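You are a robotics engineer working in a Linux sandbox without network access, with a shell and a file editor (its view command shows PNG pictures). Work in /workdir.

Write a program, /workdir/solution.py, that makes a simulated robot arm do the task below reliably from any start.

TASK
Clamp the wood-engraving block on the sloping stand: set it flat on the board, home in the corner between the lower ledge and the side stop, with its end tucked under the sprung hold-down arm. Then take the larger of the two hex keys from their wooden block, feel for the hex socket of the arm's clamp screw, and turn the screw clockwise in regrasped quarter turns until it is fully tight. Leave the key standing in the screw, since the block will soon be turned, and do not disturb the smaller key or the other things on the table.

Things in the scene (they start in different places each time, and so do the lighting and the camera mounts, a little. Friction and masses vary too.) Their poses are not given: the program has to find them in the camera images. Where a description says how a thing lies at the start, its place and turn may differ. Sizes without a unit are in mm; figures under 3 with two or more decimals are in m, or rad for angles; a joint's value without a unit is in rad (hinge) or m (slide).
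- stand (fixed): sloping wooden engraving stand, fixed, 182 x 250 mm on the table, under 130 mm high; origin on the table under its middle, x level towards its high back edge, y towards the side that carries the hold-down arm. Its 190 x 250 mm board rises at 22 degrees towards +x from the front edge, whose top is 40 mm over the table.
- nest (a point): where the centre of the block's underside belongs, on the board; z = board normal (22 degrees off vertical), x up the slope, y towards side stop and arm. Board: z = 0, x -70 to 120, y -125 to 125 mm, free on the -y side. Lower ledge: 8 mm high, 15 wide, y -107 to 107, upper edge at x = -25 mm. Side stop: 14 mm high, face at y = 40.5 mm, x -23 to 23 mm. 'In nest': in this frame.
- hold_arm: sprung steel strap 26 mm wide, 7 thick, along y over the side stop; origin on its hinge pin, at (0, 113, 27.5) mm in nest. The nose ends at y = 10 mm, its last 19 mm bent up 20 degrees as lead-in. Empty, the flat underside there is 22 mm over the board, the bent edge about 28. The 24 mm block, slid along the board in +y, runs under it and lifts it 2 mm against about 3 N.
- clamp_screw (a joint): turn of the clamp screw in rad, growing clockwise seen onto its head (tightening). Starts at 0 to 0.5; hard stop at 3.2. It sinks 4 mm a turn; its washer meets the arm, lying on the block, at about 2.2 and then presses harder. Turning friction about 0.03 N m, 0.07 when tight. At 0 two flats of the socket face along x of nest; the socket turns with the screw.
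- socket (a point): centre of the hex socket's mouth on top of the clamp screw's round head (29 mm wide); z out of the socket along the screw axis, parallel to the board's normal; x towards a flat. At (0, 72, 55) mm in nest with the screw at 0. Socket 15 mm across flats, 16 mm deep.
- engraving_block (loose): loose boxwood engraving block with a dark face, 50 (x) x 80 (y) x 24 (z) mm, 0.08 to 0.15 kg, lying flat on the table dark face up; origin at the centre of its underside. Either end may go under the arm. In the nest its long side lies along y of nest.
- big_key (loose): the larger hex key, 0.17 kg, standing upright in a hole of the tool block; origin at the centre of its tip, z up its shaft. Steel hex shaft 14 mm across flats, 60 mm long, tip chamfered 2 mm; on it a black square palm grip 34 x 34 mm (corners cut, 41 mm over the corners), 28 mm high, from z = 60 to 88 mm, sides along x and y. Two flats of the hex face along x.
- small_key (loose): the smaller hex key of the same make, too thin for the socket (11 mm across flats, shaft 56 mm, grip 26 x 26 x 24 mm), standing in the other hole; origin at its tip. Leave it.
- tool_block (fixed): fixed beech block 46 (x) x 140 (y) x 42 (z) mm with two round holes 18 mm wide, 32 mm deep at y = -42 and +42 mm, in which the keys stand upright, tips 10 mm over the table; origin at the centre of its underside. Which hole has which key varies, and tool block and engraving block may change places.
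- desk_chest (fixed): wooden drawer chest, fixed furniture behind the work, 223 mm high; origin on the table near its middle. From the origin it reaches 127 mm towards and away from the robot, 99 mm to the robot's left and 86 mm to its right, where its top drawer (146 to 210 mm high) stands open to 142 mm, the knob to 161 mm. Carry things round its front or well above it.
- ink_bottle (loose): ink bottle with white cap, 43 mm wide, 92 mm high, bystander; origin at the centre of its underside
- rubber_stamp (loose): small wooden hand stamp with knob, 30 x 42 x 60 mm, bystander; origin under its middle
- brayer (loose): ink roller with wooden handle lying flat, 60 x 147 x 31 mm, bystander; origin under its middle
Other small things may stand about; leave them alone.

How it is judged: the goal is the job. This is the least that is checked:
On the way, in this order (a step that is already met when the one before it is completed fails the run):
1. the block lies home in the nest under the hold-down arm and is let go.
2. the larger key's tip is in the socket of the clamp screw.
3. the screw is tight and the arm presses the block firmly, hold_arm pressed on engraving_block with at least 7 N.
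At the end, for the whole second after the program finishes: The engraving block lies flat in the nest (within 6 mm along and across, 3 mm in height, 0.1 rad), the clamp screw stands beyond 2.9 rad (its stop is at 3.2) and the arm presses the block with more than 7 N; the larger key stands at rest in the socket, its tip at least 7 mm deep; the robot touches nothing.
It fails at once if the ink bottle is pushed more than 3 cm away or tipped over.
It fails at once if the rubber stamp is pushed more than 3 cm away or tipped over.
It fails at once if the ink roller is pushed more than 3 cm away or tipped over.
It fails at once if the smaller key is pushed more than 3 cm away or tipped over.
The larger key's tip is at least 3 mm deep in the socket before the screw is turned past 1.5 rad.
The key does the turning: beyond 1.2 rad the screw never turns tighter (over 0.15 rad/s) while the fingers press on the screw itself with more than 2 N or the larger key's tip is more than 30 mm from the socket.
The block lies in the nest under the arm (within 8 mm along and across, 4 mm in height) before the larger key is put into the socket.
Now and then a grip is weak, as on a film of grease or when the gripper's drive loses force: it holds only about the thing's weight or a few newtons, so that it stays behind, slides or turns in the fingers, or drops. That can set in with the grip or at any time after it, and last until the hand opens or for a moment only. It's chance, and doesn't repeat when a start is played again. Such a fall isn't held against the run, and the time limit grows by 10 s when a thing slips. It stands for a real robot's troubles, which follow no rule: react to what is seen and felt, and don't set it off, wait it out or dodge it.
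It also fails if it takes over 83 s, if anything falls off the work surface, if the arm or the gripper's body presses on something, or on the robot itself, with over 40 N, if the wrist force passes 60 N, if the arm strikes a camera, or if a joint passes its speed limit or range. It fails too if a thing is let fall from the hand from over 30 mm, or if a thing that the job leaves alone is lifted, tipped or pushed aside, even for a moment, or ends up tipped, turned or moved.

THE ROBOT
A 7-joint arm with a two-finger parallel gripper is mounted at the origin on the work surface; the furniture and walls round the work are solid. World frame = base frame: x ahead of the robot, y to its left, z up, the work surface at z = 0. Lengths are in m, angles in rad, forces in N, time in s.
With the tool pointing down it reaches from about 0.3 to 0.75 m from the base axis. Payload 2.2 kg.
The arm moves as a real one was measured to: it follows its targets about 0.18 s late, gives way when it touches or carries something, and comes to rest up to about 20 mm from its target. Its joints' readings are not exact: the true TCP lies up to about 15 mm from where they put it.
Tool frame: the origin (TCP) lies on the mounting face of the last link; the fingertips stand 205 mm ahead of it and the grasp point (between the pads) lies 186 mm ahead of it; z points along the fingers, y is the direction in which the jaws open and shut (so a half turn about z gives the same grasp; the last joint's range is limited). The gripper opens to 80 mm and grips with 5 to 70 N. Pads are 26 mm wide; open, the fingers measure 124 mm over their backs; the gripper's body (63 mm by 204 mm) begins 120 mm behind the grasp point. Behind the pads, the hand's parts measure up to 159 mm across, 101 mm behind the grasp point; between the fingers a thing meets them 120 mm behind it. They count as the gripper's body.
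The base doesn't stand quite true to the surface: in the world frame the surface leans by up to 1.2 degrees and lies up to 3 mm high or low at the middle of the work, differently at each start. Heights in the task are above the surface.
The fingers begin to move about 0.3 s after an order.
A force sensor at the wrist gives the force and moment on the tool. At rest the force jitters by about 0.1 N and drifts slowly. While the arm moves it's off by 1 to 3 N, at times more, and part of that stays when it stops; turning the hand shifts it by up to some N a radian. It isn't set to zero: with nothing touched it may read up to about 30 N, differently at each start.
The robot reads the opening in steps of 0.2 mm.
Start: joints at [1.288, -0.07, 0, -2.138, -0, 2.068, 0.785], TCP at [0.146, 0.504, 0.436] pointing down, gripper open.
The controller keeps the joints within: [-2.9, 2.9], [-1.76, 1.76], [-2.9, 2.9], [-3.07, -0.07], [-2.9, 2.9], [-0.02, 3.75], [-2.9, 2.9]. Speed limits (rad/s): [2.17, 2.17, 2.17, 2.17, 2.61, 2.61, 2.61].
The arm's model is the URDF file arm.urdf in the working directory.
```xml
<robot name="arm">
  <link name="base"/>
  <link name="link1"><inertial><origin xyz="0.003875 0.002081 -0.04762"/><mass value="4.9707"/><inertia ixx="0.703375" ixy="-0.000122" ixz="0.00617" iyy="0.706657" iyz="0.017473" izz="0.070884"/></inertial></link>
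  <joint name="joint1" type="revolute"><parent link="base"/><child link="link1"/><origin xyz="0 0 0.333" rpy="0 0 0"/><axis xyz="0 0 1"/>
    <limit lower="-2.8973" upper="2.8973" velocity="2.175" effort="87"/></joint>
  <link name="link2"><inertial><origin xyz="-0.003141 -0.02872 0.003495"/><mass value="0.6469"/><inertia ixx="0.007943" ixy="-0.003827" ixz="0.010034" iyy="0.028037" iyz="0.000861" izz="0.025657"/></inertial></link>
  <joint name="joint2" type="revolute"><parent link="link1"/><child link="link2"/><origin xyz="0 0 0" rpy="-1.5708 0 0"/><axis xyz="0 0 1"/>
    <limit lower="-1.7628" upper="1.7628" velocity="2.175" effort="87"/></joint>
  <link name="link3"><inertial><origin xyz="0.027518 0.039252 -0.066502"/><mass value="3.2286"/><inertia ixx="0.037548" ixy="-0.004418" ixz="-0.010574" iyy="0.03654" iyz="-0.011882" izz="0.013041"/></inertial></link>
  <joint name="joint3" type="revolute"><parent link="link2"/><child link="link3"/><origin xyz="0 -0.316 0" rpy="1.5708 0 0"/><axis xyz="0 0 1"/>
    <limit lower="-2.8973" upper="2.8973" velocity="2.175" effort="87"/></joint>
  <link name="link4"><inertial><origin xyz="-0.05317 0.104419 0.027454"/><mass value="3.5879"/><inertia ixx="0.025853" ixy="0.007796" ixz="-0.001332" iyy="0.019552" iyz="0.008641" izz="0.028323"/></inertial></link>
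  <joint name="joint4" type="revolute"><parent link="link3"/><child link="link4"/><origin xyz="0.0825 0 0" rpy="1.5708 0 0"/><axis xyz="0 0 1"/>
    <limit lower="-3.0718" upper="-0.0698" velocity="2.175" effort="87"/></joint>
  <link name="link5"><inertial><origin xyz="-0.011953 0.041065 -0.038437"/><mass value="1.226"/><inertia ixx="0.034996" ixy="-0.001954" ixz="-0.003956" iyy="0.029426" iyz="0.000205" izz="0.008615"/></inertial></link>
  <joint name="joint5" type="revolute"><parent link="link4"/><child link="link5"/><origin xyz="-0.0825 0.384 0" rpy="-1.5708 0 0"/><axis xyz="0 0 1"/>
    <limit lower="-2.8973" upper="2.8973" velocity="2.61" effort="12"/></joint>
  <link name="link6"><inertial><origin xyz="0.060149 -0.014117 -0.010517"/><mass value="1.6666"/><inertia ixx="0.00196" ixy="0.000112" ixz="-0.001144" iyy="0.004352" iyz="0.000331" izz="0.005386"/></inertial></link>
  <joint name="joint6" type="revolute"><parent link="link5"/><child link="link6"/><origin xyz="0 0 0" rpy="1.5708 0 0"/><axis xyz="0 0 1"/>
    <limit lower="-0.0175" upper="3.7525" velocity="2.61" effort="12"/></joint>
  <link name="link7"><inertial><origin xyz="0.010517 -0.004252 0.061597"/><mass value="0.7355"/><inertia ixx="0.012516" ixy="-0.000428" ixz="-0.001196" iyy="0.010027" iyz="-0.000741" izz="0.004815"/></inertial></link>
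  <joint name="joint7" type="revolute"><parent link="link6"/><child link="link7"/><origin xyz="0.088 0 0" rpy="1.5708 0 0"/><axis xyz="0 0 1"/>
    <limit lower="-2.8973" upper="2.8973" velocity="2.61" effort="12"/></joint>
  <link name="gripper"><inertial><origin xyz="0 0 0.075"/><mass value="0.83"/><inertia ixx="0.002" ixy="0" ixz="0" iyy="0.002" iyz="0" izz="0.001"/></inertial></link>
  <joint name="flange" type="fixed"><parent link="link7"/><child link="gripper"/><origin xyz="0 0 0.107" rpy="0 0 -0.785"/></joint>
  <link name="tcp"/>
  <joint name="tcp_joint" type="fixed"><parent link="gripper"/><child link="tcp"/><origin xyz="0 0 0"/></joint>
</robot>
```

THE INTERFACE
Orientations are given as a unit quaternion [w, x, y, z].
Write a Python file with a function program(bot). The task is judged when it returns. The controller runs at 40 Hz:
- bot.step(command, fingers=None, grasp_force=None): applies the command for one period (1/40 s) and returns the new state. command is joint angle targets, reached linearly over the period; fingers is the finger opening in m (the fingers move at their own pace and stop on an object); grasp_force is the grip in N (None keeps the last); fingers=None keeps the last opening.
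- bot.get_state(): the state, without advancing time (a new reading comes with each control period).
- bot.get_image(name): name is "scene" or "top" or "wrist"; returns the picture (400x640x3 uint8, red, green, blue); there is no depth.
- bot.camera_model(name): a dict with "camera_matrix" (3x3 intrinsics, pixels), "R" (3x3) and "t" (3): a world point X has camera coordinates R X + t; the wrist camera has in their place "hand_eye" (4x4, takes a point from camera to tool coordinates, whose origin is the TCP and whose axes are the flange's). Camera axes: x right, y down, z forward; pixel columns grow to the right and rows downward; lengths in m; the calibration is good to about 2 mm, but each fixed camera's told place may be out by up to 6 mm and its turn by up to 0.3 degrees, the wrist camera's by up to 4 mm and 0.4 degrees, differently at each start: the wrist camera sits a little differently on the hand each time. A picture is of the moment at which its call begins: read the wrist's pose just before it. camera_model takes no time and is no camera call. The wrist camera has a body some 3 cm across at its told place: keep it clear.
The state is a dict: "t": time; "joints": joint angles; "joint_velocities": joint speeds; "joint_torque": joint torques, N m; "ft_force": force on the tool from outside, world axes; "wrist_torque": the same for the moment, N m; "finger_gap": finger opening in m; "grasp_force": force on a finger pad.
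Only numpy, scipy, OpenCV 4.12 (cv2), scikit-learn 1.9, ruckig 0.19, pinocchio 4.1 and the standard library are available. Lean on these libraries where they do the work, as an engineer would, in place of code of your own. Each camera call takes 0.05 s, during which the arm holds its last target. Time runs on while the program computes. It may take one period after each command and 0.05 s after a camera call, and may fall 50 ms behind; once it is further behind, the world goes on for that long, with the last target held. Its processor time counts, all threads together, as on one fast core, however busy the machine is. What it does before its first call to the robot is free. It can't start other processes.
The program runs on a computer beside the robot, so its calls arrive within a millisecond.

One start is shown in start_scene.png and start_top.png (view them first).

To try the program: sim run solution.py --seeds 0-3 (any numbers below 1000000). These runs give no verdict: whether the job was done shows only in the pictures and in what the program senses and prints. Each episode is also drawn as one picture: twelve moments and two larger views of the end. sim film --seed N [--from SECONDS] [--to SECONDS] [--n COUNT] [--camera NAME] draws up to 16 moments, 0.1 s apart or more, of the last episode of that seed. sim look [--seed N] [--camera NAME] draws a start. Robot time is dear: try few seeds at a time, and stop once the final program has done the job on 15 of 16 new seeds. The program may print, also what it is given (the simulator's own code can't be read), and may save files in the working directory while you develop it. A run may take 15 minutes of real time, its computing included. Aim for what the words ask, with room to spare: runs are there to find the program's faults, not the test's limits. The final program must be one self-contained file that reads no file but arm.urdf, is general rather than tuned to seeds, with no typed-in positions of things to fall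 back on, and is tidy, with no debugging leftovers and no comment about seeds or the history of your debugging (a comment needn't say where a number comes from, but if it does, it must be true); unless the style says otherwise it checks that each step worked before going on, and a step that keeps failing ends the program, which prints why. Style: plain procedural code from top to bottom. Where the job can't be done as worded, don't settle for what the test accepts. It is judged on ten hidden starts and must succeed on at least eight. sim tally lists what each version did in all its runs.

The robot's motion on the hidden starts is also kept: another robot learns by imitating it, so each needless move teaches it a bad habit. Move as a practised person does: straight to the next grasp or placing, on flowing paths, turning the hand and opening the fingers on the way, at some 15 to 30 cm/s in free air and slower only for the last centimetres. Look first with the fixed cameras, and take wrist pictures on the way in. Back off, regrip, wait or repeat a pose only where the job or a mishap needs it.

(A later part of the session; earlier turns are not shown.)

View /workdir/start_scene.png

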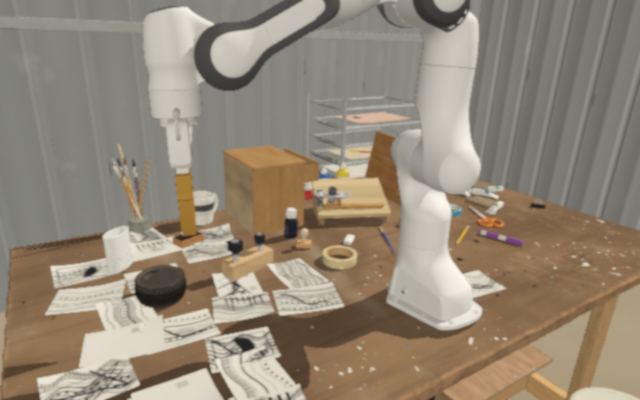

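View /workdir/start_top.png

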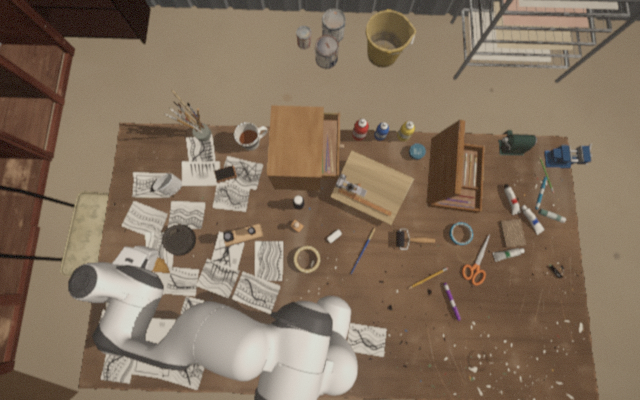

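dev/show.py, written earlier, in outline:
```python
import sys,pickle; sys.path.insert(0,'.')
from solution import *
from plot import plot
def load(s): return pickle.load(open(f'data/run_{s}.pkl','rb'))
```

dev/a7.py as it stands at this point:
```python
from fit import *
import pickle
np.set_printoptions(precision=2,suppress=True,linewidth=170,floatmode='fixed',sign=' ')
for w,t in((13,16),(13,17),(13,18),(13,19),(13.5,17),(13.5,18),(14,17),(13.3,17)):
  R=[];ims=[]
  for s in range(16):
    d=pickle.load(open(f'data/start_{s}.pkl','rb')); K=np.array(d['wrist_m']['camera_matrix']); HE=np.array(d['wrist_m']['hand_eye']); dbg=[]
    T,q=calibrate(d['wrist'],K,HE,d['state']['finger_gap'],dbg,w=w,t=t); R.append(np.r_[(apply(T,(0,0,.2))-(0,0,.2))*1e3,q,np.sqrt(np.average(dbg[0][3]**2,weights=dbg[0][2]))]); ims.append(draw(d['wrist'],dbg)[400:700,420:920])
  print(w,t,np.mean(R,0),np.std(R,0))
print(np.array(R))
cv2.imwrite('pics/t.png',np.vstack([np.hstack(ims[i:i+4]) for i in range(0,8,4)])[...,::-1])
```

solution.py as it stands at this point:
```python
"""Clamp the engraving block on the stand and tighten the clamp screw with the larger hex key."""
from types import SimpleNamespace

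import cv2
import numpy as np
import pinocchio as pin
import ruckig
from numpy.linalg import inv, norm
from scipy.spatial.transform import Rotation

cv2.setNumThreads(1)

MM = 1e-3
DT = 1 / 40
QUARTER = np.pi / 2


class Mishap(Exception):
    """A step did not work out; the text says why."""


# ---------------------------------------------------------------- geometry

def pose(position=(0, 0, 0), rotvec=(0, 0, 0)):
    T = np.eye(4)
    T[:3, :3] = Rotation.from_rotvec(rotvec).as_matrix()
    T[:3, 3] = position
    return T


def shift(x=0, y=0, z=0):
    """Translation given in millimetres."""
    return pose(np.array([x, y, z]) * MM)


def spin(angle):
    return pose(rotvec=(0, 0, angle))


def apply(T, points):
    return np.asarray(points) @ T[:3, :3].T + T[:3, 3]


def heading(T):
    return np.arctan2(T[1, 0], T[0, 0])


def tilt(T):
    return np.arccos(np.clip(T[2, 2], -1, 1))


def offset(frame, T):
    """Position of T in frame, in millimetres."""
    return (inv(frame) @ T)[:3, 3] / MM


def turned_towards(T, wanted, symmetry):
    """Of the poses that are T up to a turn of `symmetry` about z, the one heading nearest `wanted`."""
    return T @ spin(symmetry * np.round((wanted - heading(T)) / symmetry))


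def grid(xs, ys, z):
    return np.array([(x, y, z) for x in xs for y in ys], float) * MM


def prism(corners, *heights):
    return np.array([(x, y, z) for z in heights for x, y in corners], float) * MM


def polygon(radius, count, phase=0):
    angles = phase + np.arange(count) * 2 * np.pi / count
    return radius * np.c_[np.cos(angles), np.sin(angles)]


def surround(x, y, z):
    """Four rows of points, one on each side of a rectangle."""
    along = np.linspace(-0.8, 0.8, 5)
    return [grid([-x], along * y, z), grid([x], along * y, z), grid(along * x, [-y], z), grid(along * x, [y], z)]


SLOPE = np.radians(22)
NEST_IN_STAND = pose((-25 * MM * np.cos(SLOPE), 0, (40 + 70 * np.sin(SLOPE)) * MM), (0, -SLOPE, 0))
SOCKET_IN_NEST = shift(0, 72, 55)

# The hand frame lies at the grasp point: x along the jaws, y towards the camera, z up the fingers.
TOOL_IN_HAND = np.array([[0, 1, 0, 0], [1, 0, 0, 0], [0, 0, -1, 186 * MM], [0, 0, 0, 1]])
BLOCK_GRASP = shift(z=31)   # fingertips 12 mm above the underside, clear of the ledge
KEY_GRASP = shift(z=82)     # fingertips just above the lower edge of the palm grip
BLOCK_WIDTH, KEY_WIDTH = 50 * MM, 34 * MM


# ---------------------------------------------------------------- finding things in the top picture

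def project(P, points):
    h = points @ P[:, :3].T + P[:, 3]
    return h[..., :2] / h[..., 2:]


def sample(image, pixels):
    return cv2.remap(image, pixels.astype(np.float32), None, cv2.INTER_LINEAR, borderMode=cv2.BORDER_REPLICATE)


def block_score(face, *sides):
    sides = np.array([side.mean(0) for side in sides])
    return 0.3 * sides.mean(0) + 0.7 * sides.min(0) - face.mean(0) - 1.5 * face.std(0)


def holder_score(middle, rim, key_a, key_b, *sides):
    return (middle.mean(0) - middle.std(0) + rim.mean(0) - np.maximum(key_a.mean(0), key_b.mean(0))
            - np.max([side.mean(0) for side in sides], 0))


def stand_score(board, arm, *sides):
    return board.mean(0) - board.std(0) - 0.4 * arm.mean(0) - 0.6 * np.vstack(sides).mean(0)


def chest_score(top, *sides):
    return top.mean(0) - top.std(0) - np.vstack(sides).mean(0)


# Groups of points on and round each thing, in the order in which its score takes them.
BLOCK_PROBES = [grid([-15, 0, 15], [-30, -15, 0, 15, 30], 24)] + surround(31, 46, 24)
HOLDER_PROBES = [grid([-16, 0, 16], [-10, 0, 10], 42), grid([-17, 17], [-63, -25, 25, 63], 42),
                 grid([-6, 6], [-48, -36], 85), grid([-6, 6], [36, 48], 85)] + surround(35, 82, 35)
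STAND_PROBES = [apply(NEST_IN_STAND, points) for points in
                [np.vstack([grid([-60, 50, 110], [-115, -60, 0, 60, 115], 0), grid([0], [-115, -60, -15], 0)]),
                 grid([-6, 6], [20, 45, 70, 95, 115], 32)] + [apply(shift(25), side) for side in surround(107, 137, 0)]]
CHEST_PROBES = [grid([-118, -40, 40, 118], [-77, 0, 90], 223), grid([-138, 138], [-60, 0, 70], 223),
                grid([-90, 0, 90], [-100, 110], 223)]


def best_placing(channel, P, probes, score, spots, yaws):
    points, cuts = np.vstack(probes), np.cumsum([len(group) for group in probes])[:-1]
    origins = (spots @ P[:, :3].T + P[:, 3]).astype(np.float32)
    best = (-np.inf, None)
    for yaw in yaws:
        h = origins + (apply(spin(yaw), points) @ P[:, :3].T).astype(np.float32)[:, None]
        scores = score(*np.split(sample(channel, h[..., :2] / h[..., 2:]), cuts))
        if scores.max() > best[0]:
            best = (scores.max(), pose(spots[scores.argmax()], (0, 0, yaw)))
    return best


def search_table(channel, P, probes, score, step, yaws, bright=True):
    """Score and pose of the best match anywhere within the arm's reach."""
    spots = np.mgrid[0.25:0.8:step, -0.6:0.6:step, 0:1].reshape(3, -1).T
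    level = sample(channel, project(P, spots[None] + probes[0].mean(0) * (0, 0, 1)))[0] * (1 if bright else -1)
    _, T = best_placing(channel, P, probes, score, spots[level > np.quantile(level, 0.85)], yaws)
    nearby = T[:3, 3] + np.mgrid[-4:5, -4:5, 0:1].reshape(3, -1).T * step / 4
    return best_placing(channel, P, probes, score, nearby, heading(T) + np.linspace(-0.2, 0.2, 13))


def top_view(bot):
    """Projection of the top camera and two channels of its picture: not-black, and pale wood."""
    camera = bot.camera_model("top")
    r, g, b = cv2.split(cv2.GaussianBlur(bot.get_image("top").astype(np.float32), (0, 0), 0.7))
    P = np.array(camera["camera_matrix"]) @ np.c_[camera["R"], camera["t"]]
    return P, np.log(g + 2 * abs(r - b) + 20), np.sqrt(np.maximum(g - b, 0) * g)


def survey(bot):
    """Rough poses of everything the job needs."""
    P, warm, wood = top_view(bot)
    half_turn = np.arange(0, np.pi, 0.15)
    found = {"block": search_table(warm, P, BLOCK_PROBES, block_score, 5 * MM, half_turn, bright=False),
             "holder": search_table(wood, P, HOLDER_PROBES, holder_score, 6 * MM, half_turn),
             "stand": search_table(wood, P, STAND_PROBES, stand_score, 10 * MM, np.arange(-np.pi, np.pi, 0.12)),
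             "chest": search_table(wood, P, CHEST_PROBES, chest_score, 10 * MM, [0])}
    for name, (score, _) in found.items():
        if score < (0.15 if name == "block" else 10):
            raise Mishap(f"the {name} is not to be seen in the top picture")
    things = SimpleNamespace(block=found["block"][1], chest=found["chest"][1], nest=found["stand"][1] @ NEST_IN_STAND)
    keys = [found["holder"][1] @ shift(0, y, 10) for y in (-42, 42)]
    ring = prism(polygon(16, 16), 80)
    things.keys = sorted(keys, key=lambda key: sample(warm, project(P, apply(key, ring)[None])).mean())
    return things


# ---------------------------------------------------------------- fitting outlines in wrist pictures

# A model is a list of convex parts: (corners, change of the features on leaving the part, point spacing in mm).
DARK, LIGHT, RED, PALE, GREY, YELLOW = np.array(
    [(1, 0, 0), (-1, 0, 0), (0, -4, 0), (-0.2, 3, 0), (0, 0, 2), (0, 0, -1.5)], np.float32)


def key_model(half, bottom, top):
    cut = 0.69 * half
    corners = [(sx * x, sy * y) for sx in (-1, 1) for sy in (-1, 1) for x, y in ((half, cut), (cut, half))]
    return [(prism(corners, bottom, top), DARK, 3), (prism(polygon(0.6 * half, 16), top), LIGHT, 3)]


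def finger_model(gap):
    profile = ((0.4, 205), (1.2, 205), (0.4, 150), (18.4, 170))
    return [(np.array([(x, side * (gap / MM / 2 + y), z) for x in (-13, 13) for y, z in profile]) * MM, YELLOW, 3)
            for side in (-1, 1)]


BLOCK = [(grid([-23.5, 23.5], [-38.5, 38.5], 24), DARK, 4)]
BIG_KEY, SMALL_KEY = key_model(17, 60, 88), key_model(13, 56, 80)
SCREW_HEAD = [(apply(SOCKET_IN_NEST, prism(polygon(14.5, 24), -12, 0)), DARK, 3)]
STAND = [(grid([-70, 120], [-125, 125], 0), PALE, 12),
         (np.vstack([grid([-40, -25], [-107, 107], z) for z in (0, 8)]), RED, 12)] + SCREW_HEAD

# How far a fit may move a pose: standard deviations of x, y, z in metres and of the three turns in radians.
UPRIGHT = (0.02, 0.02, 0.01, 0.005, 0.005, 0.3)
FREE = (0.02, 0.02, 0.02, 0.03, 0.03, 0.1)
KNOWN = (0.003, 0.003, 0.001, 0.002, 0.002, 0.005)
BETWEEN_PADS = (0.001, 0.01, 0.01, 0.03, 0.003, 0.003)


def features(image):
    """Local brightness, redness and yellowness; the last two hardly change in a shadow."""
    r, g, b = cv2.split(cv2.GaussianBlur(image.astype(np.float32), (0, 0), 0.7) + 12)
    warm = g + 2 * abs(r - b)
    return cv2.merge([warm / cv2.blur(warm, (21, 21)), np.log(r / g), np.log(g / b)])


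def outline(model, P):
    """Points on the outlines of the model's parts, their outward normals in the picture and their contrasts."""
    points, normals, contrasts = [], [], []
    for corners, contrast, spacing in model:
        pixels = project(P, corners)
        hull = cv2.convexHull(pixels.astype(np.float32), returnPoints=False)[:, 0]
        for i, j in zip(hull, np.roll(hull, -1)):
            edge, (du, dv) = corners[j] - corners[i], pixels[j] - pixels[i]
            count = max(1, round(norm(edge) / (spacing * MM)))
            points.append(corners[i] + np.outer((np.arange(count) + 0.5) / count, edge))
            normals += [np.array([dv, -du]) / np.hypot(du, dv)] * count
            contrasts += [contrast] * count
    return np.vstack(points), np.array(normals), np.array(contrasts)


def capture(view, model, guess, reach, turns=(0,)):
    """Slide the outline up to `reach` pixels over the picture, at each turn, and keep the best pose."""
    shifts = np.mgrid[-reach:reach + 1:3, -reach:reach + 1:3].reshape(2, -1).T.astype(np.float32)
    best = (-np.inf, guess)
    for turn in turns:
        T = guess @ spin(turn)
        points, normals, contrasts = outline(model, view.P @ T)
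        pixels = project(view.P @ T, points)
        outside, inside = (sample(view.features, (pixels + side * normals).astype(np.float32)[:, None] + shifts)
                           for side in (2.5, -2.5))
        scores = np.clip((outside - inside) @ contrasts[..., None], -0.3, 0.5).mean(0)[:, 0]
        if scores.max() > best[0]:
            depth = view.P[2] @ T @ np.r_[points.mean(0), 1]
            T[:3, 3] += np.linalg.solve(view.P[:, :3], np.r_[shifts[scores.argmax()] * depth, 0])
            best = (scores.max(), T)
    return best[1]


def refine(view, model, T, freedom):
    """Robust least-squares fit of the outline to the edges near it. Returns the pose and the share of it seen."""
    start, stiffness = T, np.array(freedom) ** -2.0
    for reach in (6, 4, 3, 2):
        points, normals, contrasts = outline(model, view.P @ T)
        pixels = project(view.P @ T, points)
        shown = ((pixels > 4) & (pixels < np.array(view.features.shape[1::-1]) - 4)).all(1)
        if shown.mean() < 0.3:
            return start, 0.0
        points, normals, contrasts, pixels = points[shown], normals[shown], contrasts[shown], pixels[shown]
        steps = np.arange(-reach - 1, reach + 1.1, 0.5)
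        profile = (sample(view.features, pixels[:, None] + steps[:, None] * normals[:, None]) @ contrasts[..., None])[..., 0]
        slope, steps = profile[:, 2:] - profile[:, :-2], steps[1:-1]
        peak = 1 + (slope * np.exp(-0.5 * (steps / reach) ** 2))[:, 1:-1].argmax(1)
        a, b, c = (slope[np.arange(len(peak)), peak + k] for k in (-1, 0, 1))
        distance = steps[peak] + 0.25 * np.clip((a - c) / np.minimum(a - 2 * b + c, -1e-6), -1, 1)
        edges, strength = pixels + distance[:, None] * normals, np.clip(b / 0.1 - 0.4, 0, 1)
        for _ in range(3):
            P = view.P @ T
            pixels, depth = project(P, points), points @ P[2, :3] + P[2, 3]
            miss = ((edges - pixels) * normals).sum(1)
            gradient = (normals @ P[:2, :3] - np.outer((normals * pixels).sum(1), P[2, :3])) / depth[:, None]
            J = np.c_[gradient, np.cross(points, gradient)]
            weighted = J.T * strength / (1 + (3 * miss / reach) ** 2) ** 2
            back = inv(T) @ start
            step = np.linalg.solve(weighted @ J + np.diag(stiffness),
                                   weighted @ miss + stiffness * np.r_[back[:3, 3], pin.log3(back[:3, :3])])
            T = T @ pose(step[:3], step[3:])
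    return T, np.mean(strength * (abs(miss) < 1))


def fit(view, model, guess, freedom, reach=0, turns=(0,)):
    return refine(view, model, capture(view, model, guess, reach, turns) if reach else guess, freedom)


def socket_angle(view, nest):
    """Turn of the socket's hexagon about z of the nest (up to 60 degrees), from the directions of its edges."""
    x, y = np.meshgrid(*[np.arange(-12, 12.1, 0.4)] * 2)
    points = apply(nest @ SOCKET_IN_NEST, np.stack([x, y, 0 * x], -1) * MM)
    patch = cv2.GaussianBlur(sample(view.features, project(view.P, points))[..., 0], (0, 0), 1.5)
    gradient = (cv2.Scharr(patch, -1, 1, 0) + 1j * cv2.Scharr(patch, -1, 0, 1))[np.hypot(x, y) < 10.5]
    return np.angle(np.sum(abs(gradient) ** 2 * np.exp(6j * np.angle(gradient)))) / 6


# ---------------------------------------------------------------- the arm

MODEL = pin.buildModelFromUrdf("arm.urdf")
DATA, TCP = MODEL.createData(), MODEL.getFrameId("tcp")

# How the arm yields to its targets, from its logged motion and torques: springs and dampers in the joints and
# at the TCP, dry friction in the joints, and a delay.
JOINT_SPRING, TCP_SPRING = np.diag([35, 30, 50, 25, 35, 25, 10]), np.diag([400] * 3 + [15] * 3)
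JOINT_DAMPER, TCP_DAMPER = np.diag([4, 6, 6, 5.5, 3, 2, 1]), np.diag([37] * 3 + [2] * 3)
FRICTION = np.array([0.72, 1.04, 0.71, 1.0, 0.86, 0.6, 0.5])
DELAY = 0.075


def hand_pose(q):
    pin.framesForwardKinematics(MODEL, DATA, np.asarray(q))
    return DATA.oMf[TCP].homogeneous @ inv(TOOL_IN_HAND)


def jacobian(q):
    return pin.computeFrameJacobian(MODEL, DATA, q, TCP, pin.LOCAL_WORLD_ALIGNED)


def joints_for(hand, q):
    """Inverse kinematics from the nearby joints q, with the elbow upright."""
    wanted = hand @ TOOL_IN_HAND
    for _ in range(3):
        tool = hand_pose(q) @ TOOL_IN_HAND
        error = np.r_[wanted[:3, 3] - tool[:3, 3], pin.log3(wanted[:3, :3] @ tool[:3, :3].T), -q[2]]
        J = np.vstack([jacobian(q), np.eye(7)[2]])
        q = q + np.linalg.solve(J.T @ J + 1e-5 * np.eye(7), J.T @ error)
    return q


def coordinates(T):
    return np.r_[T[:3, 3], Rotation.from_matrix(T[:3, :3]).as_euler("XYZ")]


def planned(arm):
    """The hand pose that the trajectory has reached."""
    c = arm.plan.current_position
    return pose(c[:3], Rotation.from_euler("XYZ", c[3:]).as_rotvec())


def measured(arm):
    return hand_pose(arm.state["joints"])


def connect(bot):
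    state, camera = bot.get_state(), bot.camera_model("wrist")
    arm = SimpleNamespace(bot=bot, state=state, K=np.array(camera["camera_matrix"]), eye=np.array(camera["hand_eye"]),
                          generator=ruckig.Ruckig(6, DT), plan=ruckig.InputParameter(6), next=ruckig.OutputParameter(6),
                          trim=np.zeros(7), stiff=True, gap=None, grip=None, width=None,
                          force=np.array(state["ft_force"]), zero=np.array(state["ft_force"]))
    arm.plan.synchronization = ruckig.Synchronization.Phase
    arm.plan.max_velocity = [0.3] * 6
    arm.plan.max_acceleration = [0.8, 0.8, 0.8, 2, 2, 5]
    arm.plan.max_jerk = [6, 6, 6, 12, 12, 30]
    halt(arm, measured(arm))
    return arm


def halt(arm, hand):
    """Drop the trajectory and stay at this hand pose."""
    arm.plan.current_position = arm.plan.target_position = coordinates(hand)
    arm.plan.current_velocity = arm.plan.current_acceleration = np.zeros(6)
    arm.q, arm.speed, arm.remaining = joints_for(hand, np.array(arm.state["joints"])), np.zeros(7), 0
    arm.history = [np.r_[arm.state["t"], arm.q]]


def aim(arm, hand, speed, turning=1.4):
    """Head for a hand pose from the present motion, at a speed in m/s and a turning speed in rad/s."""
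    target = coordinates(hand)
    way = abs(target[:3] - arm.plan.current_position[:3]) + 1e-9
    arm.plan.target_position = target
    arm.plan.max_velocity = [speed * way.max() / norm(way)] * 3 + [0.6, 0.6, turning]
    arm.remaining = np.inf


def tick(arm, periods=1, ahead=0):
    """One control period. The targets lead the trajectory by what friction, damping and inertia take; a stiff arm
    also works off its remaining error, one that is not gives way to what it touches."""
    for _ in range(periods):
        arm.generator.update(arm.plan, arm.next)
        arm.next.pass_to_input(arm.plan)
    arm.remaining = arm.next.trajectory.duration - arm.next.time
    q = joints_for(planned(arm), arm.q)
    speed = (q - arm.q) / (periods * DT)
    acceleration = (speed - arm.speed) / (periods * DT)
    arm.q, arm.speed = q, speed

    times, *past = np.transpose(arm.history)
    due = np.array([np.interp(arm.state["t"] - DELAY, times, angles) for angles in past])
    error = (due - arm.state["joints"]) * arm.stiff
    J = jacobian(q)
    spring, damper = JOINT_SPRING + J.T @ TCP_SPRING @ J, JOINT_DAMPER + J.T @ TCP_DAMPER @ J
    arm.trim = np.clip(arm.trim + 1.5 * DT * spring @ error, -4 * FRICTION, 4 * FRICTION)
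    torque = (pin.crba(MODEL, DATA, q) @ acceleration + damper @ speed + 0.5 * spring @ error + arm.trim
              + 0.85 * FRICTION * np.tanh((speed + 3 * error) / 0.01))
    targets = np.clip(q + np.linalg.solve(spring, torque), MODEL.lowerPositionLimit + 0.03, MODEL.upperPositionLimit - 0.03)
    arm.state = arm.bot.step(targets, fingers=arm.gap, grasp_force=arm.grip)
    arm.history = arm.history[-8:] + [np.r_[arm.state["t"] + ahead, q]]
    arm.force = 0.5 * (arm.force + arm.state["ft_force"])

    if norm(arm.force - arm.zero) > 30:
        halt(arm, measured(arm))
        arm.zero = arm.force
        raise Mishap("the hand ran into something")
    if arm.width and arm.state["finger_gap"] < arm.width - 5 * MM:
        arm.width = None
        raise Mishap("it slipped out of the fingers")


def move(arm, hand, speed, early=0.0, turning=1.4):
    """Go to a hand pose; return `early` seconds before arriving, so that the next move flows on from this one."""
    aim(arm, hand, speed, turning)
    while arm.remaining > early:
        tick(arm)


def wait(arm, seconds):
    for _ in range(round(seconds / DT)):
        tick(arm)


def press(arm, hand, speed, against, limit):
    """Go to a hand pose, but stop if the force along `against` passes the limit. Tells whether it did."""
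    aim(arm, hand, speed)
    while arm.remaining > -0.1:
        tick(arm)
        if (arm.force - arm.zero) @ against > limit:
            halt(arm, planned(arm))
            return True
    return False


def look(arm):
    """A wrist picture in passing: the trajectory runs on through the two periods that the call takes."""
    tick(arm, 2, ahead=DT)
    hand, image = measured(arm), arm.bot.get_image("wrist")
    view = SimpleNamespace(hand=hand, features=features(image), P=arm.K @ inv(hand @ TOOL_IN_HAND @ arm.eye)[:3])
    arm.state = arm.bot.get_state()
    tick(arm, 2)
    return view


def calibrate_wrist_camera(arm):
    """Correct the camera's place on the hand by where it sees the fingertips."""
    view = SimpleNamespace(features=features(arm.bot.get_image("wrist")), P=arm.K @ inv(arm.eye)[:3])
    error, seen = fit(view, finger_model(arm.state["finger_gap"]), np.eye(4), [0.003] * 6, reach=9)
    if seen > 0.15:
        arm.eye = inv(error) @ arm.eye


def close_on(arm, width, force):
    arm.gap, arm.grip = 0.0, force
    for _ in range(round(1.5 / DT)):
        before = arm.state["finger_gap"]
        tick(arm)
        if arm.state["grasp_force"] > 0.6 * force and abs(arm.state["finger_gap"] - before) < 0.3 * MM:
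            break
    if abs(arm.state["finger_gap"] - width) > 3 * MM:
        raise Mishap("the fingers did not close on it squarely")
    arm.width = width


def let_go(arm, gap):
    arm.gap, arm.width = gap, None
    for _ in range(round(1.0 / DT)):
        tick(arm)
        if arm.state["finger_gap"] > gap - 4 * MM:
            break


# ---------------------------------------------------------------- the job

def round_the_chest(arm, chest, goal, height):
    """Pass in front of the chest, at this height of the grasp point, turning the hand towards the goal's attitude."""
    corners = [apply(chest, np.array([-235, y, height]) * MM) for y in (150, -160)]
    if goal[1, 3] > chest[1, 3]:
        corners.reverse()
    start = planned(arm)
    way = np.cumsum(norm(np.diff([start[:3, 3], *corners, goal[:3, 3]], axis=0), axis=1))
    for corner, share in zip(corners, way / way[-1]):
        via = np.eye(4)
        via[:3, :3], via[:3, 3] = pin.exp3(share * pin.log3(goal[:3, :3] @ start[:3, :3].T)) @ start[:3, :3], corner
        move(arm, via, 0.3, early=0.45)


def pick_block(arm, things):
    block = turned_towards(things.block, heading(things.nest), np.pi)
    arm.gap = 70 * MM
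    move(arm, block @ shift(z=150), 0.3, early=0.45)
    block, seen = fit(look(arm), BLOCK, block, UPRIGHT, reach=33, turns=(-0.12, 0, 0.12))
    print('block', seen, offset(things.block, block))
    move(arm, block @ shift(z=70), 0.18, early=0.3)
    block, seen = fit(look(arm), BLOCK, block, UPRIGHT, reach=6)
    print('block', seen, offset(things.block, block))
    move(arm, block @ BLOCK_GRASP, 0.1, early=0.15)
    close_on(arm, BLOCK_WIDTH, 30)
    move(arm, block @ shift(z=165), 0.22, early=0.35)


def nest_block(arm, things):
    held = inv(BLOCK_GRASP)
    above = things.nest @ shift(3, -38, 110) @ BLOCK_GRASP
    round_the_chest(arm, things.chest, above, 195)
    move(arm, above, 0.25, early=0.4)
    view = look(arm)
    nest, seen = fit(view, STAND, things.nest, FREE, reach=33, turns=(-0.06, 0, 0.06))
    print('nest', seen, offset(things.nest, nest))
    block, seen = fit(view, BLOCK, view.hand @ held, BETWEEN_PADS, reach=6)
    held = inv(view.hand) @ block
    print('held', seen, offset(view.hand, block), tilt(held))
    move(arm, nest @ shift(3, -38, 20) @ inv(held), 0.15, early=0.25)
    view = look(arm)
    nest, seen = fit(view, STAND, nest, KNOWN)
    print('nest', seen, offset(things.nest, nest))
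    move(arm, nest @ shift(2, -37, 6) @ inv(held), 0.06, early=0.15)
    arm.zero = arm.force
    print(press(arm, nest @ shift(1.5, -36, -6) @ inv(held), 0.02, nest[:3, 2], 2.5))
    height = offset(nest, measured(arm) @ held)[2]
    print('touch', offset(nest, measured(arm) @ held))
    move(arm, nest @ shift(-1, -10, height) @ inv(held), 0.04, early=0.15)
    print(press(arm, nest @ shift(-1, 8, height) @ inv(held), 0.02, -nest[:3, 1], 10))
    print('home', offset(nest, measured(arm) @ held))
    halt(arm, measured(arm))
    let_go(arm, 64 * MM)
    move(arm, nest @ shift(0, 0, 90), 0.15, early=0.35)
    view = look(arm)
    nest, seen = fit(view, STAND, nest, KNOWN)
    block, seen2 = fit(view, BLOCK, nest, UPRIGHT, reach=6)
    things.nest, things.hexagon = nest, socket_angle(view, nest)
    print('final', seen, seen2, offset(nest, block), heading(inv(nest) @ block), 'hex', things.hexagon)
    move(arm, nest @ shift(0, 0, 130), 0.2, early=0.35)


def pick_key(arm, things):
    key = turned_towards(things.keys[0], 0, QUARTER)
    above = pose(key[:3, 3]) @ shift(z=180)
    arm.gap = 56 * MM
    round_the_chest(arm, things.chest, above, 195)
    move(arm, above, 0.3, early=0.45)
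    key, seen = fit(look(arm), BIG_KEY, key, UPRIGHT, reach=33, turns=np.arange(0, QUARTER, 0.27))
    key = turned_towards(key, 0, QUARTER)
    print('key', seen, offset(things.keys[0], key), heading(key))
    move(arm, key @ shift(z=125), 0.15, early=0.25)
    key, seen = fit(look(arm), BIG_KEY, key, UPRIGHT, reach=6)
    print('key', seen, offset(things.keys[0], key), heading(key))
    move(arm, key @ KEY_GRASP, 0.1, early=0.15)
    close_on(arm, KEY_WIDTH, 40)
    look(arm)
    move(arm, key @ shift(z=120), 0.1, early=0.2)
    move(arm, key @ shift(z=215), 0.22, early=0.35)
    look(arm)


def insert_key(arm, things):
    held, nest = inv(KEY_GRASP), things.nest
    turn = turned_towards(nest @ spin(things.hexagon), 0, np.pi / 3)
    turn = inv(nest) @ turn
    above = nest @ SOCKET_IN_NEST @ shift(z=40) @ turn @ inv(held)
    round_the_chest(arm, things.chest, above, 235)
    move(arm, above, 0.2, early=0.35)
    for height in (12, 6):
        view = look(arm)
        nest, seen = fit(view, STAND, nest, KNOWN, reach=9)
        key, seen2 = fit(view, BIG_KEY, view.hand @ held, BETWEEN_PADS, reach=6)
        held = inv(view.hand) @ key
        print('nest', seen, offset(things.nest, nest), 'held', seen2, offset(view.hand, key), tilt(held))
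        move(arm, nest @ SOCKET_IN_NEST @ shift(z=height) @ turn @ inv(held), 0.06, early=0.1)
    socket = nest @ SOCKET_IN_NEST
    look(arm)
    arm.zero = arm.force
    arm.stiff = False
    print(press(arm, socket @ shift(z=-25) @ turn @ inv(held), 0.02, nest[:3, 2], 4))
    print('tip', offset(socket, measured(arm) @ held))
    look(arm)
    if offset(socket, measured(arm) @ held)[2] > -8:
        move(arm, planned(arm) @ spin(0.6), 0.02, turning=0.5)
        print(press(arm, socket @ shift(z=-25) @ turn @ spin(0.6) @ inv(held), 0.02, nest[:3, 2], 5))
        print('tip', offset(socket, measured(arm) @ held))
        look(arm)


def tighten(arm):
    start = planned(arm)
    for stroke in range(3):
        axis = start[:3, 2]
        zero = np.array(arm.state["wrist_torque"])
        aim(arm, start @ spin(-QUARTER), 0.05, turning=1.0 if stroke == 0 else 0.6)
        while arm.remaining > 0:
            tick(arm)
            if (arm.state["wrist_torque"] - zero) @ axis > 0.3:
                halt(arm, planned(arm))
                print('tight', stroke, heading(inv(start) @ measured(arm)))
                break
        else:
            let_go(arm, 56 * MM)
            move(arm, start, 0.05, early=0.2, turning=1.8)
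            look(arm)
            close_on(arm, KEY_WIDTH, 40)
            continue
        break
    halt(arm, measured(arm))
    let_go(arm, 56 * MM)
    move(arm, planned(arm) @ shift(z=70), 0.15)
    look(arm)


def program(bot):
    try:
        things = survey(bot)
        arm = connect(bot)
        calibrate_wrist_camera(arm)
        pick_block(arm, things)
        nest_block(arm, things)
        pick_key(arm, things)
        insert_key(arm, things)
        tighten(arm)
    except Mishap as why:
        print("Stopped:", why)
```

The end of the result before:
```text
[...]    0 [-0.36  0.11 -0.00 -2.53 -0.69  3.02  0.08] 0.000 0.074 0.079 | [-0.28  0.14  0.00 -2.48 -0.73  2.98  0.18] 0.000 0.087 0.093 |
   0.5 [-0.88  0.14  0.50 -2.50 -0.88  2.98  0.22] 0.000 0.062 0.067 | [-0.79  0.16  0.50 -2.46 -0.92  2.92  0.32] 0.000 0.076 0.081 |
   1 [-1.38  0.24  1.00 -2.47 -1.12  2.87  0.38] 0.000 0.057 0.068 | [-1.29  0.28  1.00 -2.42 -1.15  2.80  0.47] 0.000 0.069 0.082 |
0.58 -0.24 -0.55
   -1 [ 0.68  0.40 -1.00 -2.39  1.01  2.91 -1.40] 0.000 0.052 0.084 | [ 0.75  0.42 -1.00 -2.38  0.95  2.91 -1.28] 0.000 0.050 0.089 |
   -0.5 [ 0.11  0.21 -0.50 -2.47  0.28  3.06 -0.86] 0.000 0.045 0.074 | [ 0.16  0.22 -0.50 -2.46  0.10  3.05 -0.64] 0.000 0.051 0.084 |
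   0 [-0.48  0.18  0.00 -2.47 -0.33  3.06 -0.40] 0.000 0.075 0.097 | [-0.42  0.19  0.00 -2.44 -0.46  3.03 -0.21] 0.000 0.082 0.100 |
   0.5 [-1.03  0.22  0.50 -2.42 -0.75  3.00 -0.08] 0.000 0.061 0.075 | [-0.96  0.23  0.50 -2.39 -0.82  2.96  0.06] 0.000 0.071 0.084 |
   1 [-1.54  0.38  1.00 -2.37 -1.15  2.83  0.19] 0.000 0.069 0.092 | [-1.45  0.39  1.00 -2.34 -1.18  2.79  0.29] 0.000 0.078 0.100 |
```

```bash
cd /workdir; python3 - <<'E'
s=open('solution.py').read()
def rep(a,b):
    global s
    assert s.count(a)==1,(s.count(a),a); s=s.replace(a,b)
def between(a,b,new):
    global s
    i=s.index(a); j=s.index(b,i) if b else len(s); s=s[:i]+new+s[j:]
between("def key_model(","# How far a fit",'''def key_model(half, bottom, top):
    """Palm grip and its steel cap."""
    cut = 0.68 * half
    corners = [(sx * x, sy * y) for sx in (-1, 1) for sy in (-1, 1) for x, y in ((half, cut), (cut, half))]
    return [(prism(corners, bottom, top), DARK, 3), (prism(polygon(0.63 * half, 16), top + 0.3), LIGHT, 3)]


def shaft_model(phase):
    """Lower end of the larger key's shaft, its first corner at the angle `phase` from x."""
    return [(prism(polygon(8.08, 6, phase), 2, 30), GREY, 1)]


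def finger_model(gap, profile):
    """Both fingers, in the tool frame; the profile lists (thickness, distance from the TCP)."""
    return [(np.array([(x, side * (gap / MM / 2 + y), z) for x in (-13, 13) for y, z in profile]) * MM, YELLOW, 3)
            for side in (-1, 1)]


FINGERTIP = ((0.4, 205), (1.2, 205), (0.4, 150), (18.4, 170))
WHOLE_FINGER = ((0, 205), (2, 205), (20, 170), (46, 120), (70, 70), (0, 70))
BLOCK = [(grid([-23, 23], [-38, 38], 24), DARK, 4)]
BLOCK_BODY = [(np.vstack([grid([-25, 25], [-40, 40], z) for z in (0, 24)]), DARK, 4)]
BIG_KEY, SMALL_KEY = key_model(17, 60, 88), key_model(13, 56, 80)
STAND = [(grid([-70, 120], [-125, 125], 0), PALE, 12),
         (np.vstack([grid([-40, -25], [-107, 107], z) for z in (0, 8)]), RED, 12),
         (apply(SOCKET_IN_NEST, prism(polygon(14.5, 24), -12, 0)), DARK, 3)]

''')
rep("None, cv2.INTER_LINEAR, borderMode=cv2.BORDER_REPLICATE)","None, cv2.INTER_LINEAR, borderValue=(np.nan,) * 3)")
rep('''        scores = score(*np.split(sample(channel, h[..., :2] / h[..., 2:]), cuts))
''','''        scores = np.nan_to_num(score(*np.split(sample(channel, h[..., :2] / h[..., 2:]), cuts)), nan=-1)
''')
rep("np.quantile(level","np.nanquantile(level")
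rep('''def outline(model, P):''','''def hide(view, model, T):
    """Blank the part of the picture that the model covers, so that later fits leave it out."""
    for corners, _, _ in model:
        hull = cv2.convexHull(project(view.P @ T, corners).round().astype(np.int32))
        cv2.fillConvexPoly(view.features, hull, (np.nan,) * 3)
        cv2.polylines(view.features, [hull], True, (np.nan,) * 3, 3)


def outline(model, P):''')
between("def capture(","def refine(",'''def capture(view, model, guesses, reach):
    """Slide the outline of each guessed pose up to `reach` pixels over the picture and return the best pose."""
    shifts = np.mgrid[-reach:reach + 1:3, -reach:reach + 1:3].reshape(2, -1).T.astype(np.float32)
    best = (-np.inf, None)
    for T in guesses:
        points, normals, contrasts = outline(model, view.P @ T)
        pixels = project(view.P @ T, points)
        outside, inside = (sample(view.features, (pixels + side * normals).astype(np.float32)[:, None] + shifts)
                           for side in (2.5, -2.5))
        scores = np.nansum(np.clip((outside - inside) @ contrasts[..., None], -0.3, 0.5), 0)[:, 0] / len(points)
        if scores.max() > best[0]:
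            depth = view.P[2] @ T @ np.r_[points.mean(0), 1]
            best = (scores.max(), pose(np.linalg.solve(view.P[:, :3], np.r_[shifts[scores.argmax()] * depth, 0])) @ T)
    return best[1]


''')
between("        shown = ((pixels > 4)","        peak = 1",'''        steps = np.arange(-reach - 1, reach + 1.1, 0.5)
        profile = (sample(view.features, pixels[:, None] + steps[:, None] * normals[:, None]) @ contrasts[..., None])[..., 0]
        shown = np.isfinite(profile[:, abs(steps) < 2.1]).all(1)
        if shown.mean() < 0.2:
            return start, 0.0
        points, normals, pixels = points[shown], normals[shown], pixels[shown]
        slope, steps = np.nan_to_num(profile[shown, 2:] - profile[shown, :-2]), steps[1:-1]
''')
between("    return T, np.mean(strength","def socket_angle",'''    return T, np.mean(strength * np.exp(-miss ** 2))


def fit(view, model, guess, freedom, reach, turns=(0,), axis=(0, 0, 1), pivot=np.eye(4)):
    """Find the model near a guessed pose, trying it turned by each of `turns` about an axis of the frame `pivot`."""
    guesses = [guess @ pivot @ pose(rotvec=turn * np.array(axis)) @ inv(pivot) for turn in turns]
    return refine(view, model, capture(view, model, guesses, reach), freedom)


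''')
rep("    return np.angle(np.sum(abs(gradient) ** 2","    return np.angle(np.nansum(abs(gradient) ** 2")
rep("trim=np.zeros(7), stiff","trim=np.zeros(7), pace=1.0, stiff")
between("def aim(","    speed = (q - arm.q)",'''def aim(arm, hand, speed, turning=1.4, onward=(0, 0, 0)):
    """Head for a hand pose from the present motion, at a speed in m/s and a turning speed in rad/s, to arrive with
    the velocity `onward`."""
    target = coordinates(hand)
    way = abs(target[:3] - arm.plan.current_position[:3]) + 1e-9
    limit = max(speed * way.max() / norm(way), *np.abs(arm.plan.current_velocity[:3]), *np.abs(onward))
    arm.plan.target_position, arm.plan.target_velocity = target, np.r_[onward, 0, 0, 0]
    arm.plan.max_velocity = [1.001 * limit] * 3 + [0.6, 0.6, turning]
    arm.remaining = np.inf


def tick(arm, periods=1, ahead=0):
    """One control period. The targets lead the trajectory by what friction, damping and inertia take; a stiff arm
    also works off its remaining error, one that is not gives way to what it touches."""
    arm.generator.delta_time = periods * DT * arm.pace
    arm.generator.update(arm.plan, arm.next)
    arm.next.pass_to_input(arm.plan)
    arm.remaining = arm.next.trajectory.duration - arm.next.time
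    q = joints_for(planned(arm), arm.q)
''')
rep("    arm.q, arm.speed = q, speed\n","""    arm.q, arm.speed = q, speed
    arm.pace = min(1.0, arm.pace / max(0.92, np.max(abs(speed) / TOP_SPEED)))
""")
rep("DELAY = 0.075\n","DELAY = 0.075\nTOP_SPEED = np.array([1.4, 1.4, 1.4, 1.4, 1.4, 1.4, 1.9])   # the trajectory slows down where a joint would pass this\n")
rep("arm.plan.current_velocity = arm.plan.current_acceleration = np.zeros(6)","arm.plan.current_velocity = arm.plan.current_acceleration = arm.plan.target_velocity = np.zeros(6)")
rep("arm.width - 5 * MM:","arm.width - 7 * MM:")
between("def move(arm","def wait(",'''def move(arm, hand, speed, early=0.0, **how):
    """Go to a hand pose; return `early` seconds before arriving, so that the next move flows on from this one."""
    aim(arm, hand, speed, **how)
    while arm.remaining > early:
        tick(arm)


def lower(arm, hand, speed, onward):
    """Come down to a hand pose, still sinking along the fingers at the speed `onward` on arrival."""
    move(arm, hand, speed, early=3 * DT, onward=-onward * hand[:3, 2])


''')
rep('''    arm.state = arm.bot.get_state()
    tick(arm, 2)
''','''    hide(view, finger_model(arm.state["finger_gap"], WHOLE_FINGER), hand @ TOOL_IN_HAND)
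    arm.state = arm.bot.get_state()
    tick(arm, 2)
''')
rep('finger_model(arm.state["finger_gap"]), np.eye(4)','finger_model(arm.state["finger_gap"], FINGERTIP), np.eye(4)')
rep('''    if abs(arm.state["finger_gap"] - width) > 3 * MM:''','''    if abs(arm.state["finger_gap"] - width) > 5 * MM:''')
between("def pick_block(",None,'''def pick_block(arm, things):
    block = turned_towards(things.block, heading(things.nest), np.pi)
    arm.gap = 70 * MM
    move(arm, block @ shift(z=150), 0.3, early=0.4)
    block, seen = fit(look(arm), BLOCK, block, UPRIGHT, 33, turns=(-0.12, 0, 0.12))
    print('block', seen, offset(things.block, block))
    lower(arm, block @ shift(z=72), 0.18, 0.1)
    block, seen = fit(look(arm), BLOCK, block, UPRIGHT, 9)
    print('block', seen, offset(things.block, block))
    move(arm, block @ BLOCK_GRASP, 0.1, early=0.2)
    close_on(arm, BLOCK_WIDTH, 30)
    move(arm, block @ shift(z=160), 0.25, early=0.4)


def nest_block(arm, things):
    held = inv(BLOCK_GRASP)
    above = things.nest @ shift(3, -38, 100) @ BLOCK_GRASP
    round_the_chest(arm, things.chest, above, 180)
    move(arm, above, 0.25, early=0.4)
    view = look(arm)
    block, seen = fit(view, BLOCK, view.hand @ held, BETWEEN_PADS, 12)
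    held = inv(view.hand) @ block
    print('held', seen, offset(view.hand, block), tilt(held))
    hide(view, BLOCK_BODY, block)
    nest, seen = fit(view, STAND, things.nest, FREE, 33, turns=(-0.06, 0, 0.06))
    print('nest', seen, offset(things.nest, nest))
    lower(arm, nest @ shift(3, -38, 28) @ inv(held), 0.15, 0.08)
    view = look(arm)
    hide(view, BLOCK_BODY, view.hand @ held)
    nest, seen = fit(view, STAND, nest, KNOWN, 6)
    print('nest', seen, offset(things.nest, nest))
    lower(arm, nest @ shift(2, -37, 4) @ inv(held), 0.08, 0.015)
    arm.zero = arm.force
    print(press(arm, nest @ shift(1.5, -36, -6) @ inv(held), 0.015, nest[:3, 2], 2.5))
    height = offset(nest, measured(arm) @ held)[2]
    print('touch', offset(nest, measured(arm) @ held))
    move(arm, nest @ shift(-1.5, -8, height) @ inv(held), 0.045, early=DT, onward=0.02 * nest[:3, 1])
    print(press(arm, nest @ shift(-1.5, 8, height) @ inv(held), 0.02, -nest[:3, 1], 10))
    print('home', offset(nest, measured(arm) @ held))
    halt(arm, measured(arm))
    let_go(arm, 64 * MM)
    aim(arm, planned(arm) @ shift(z=100), 0.2)
    while arm.remaining > 0.5:
        tick(arm)
    view = look(arm)
    nest, seen = fit(view, STAND, nest, KNOWN, 6)
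    block, seen2 = fit(view, BLOCK, nest, UPRIGHT, 9)
    things.nest, things.hexagon = nest, socket_angle(view, nest)
    print('final', seen, seen2, offset(nest, block), heading(inv(nest) @ block), 'screw', (0.27 - things.hexagon) % (np.pi / 3) - 0.27)


def pick_key(arm, things):
    key = turned_towards(things.keys[0], 0, QUARTER)
    above = pose(key[:3, 3]) @ shift(z=180)
    arm.gap = 58 * MM
    round_the_chest(arm, things.chest, above, 195)
    move(arm, above, 0.3, early=0.45)
    key, seen = fit(look(arm), BIG_KEY, key, UPRIGHT, 33, turns=np.arange(0, QUARTER, 0.27))
    key = turned_towards(key, 0, QUARTER)
    print('key', seen, offset(things.keys[0], key), heading(key))
    lower(arm, key @ shift(z=128), 0.15, 0.09)
    key, seen = fit(look(arm), BIG_KEY, key, UPRIGHT, 9)
    print('key', seen, offset(things.keys[0], key), heading(key))
    move(arm, key @ KEY_GRASP, 0.1, early=0.2)
    close_on(arm, KEY_WIDTH, 50)
    aim(arm, key @ shift(z=205), 0.18)
    while offset(key, measured(arm) @ inv(KEY_GRASP))[2] < 35:
        tick(arm)
    view = look(arm)
    key, seen = fit(view, BIG_KEY, view.hand @ inv(KEY_GRASP), BETWEEN_PADS, 9)
    hide(view, BIG_KEY, key)
    fits = [refine(view, shaft_model(phase), key, (0.002, 0.002, 1e-4, 1e-3, 1e-3, 1e-3)) for phase in (0, np.pi / 6)]
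    print('held', seen, offset(view.hand, key), tilt(inv(view.hand) @ key), 'tip', [(round(f[1], 2), offset(key, f[0])) for f in fits])
    things.phase = 0 if fits[0][1] > fits[1][1] else np.pi / 6
    things.held = inv(view.hand) @ key
    while arm.remaining > 0.4:
        tick(arm)


def insert_key(arm, things):
    held, nest = things.held, things.nest
    turn = inv(nest) @ turned_towards(nest @ spin(things.hexagon + np.pi / 6 - things.phase), 0, np.pi / 3)
    above = nest @ SOCKET_IN_NEST @ shift(z=45) @ turn @ inv(held)
    round_the_chest(arm, things.chest, above, 225)
    move(arm, above, 0.2, early=0.3)
    for height, speed, onward in ((17, 0.1, 0.04), (4, 0.04, 0.02)):
        view = look(arm)
        key, seen2 = fit(view, BIG_KEY, view.hand @ held, BETWEEN_PADS, 9)
        held = inv(view.hand) @ key
        hide(view, BIG_KEY + shaft_model(0), key)
        nest, seen = fit(view, STAND, nest, KNOWN, 9)
        print('nest', seen, offset(things.nest, nest), 'held', seen2, offset(view.hand, key), tilt(held))
        lower(arm, nest @ SOCKET_IN_NEST @ shift(z=height) @ turn @ inv(held), speed, onward)
    socket = nest @ SOCKET_IN_NEST
    arm.zero = arm.force
    arm.stiff = False
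    for peck in range(7):
        print(press(arm, socket @ shift(z=-25) @ turn @ inv(held), 0.02, nest[:3, 2], 4))
        print('tip', offset(socket, measured(arm) @ held))
        if offset(socket, measured(arm) @ held)[2] < -8:
            break
        move(arm, planned(arm) @ spin(-0.17), 0.02)
        turn = turn @ spin(-0.17)
    things.nest = nest


def tighten(arm, things):
    start = planned(arm)
    screw = (0.27 - things.hexagon) % (np.pi / 3) - 0.27
    for stroke in range(4):
        axis = start[:3, 2]
        zero = np.array(arm.state["wrist_torque"])
        fast = np.clip(2.9 - screw, 0, QUARTER)
        screw += QUARTER
        if fast > 0.3:
            move(arm, start @ spin(-fast), 0.05, early=0.15, turning=1.3)
        aim(arm, start @ spin(-QUARTER), 0.05, turning=0.5 if fast < QUARTER else 1.3)
        while arm.remaining > 0:
            tick(arm)
            if (arm.state["wrist_torque"] - zero) @ axis > 0.65:
                print('tight', stroke, screw - QUARTER - heading(inv(start) @ measured(arm)))
                break
        else:
            let_go(arm, 58 * MM)
            view = look(arm)
            key, seen = fit(view, BIG_KEY, view.hand @ inv(KEY_GRASP), FREE, 15)
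            print('standing', seen, offset(things.nest @ SOCKET_IN_NEST, key), offset(view.hand, key), pin.log3((inv(view.hand) @ key)[:3, :3]))
            move(arm, start, 0.05, early=0.3, turning=1.8)
            close_on(arm, KEY_WIDTH, 60)
            continue
        break
    halt(arm, measured(arm))
    let_go(arm, 58 * MM)
    move(arm, planned(arm) @ shift(z=70), 0.15)
    look(arm)


def program(bot):
    try:
        things = survey(bot)
        arm = connect(bot)
        calibrate_wrist_camera(arm)
        pick_block(arm, things)
        nest_block(arm, things)
        pick_key(arm, things)
        insert_key(arm, things)
        tighten(arm, things)
    except Mishap as why:
        print("Stopped:", why)
''')
open('solution.py','w').write(s)
E
cat > dev/a11.py <<'E'
from show import *
import solution
for s in range(40):
    d=pickle.load(open(f'data/start_{s}.pkl','rb'))
    class B:
        camera_model=lambda _,n:d[n+'_m']; get_image=lambda _,n:d[n]; get_state=lambda _:d['state']
    t=survey(B()); P,warm,wood=top_view(B()); ring=prism(polygon(16,16),80)
    sc,T=search_table(warm,P,BLOCK_PROBES,block_score,5*MM,np.arange(0,np.pi,.15),False)
    c=warm.copy(); cv2.circle(c,tuple(int(x) for x in project(P,T[:3,3]+(0,0,.03))),15,5.,-1)
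    sc2,_=search_table(c,P,BLOCK_PROBES,block_score,5*MM,np.arange(0,np.pi,.15),False)
    a=connect(B()); e=a.eye; calibrate_wrist_camera(a)
    print(s,'%.2f %.2f'%(sc,sc2),(T[:2,3]*1e3).round(),['%.2f'%sample(warm,project(P,apply(k,ring)[None])).mean() for k in t.keys],((a.eye@inv(e))@[0,0,.2,1])[:3].round(4)*1e3-(0,0,200))
E
python3 dev/a11.py
```

```text
0 0.64 0.22 [556. 410.] ['4.83', '5.38'] [ 2.1 -2.   0.5]
1 0.70 0.19 [579. 388.] ['4.87', '5.37'] [1.7 1.9 0.1]
2 0.55 0.24 [562. 415.] ['5.02', '5.48'] [ 2.5 -1.4  0.1]
3 0.63 0.15 [569. 385.] ['4.81', '5.43'] [-0.3 -0.9  1. ]
4 0.46 0.20 [516. 390.] ['4.93', '5.39'] [-0.7 -1.  -3.6]
5 0.64 0.18 [380. 278.] ['4.73', '5.22'] [-3.3 -1.6  0.2]
6 0.46 0.13 [360. 303.] ['4.87', '5.08'] [ 0.1 -2.   1.9]
7 0.58 0.20 [515. 446.] ['4.84', '5.39'] [-0.   0.1  1.3]
8 0.55 0.14 [386. 326.] ['4.83', '5.26'] [0.6 0.6 1.8]
9 0.47 0.16 [349. 285.] ['4.79', '5.22'] [-0.2 -2.6 -0.2]
10 0.51 0.10 [594. 389.] ['5.06', '5.51'] [ 2.2  1.8 -1.6]
11 0.62 0.23 [380. 320.] ['4.72', '5.25'] [ 2.8 -2.2 -0.9]
12 0.47 0.19 [523. 323.] ['4.90', '5.36'] [-1.3 -0.4  2.2]
13 0.45 0.12 [554. 399.] ['4.96', '5.38'] [-0.  -3.   0.5]
14 0.85 0.29 [399. 241.] ['4.69', '5.27'] [ 1.5 -1.7 -0.1]
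15 0.54 0.15 [368. 278.] ['4.87', '5.30'] [-0.4  2.9  1.6]
16 0.48 0.16 [568. 326.] ['4.79', '5.35'] [ 2.2 -0.2  1.5]
17 0.41 0.22 [396. 262.] ['4.91', '5.26'] [-2.3 -0.2  1.5]
18 0.65 0.21 [362. 288.] ['4.65', '5.12'] [ 2.  -1.3  3. ]
19 0.52 0.12 [325. 330.] ['4.90', '5.17'] [0.6 1.3 0.2]
20 0.54 0.26 [350. 268.] ['5.04', '5.27'] [-0.  -1.   0.6]
21 0.52 0.19 [372. 225.] ['4.79', '5.16'] [-1.4 -1.2  0.7]
22 0.57 0.19 [375. 213.] ['4.87', '5.30'] [ 0.9 -1.4  0. ]
23 0.76 0.16 [555. 414.] ['4.85', '5.24'] [ 0.9 -1.2  2.2]
24 0.32 0.23 [588. 353.] ['4.85', '5.27'] [-3.6  2.3 -0.3]
25 0.48 0.18 [569. 299.] ['5.00', '5.39'] [ 1.6  1.7 -0.4]
26 0.59 0.11 [369. 236.] ['4.73', '5.13'] [2.8 0.3 2. ]
27 0.57 0.20 [584. 333.] ['4.71', '5.23'] [-0.4 -3.5 -1.1]
28 0.55 0.16 [546. 330.] ['4.74', '5.32'] [-2.3  0.8 -1. ]
29 0.68 0.15 [545. 316.] ['4.91', '5.42'] [ 1.9 -1.3  1.8]
30 0.68 0.29 [325. 308.] ['4.75', '5.08'] [ 1.8 -0.7 -1.1]
31 0.38 0.21 [581. 320.] ['4.93', '5.28'] [-2.3 -3.8  1. ]
32 0.68 0.20 [426. 308.] ['4.62', '5.07'] [-0.7 -0.   2.5]
33 0.59 0.23 [578. 399.] ['4.86', '5.28'] [-3.8 -0.7 -0.4]
34 0.45 0.16 [314. 289.] ['4.90', '5.31'] [2.4 0.5 0.1]
35 0.39 0.13 [335. 255.] ['4.86', '5.21'] [ 2.1 -1.5 -1.6]
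36 0.29 0.15 [544. 335.] ['4.95', '5.44'] [-0.9 -2.1 -0.7]
37 0.47 0.20 [486. 415.] ['4.86', '5.38'] [ 0.6  0.2 -2.1]
38 0.47 0.18 [432. 278.] ['4.74', '5.10'] [ 1.8 -1.5  0.6]
39 0.63 0.13 [362. 321.] ['4.79', '5.22'] [-1.5 -2.5 -0.4]
```

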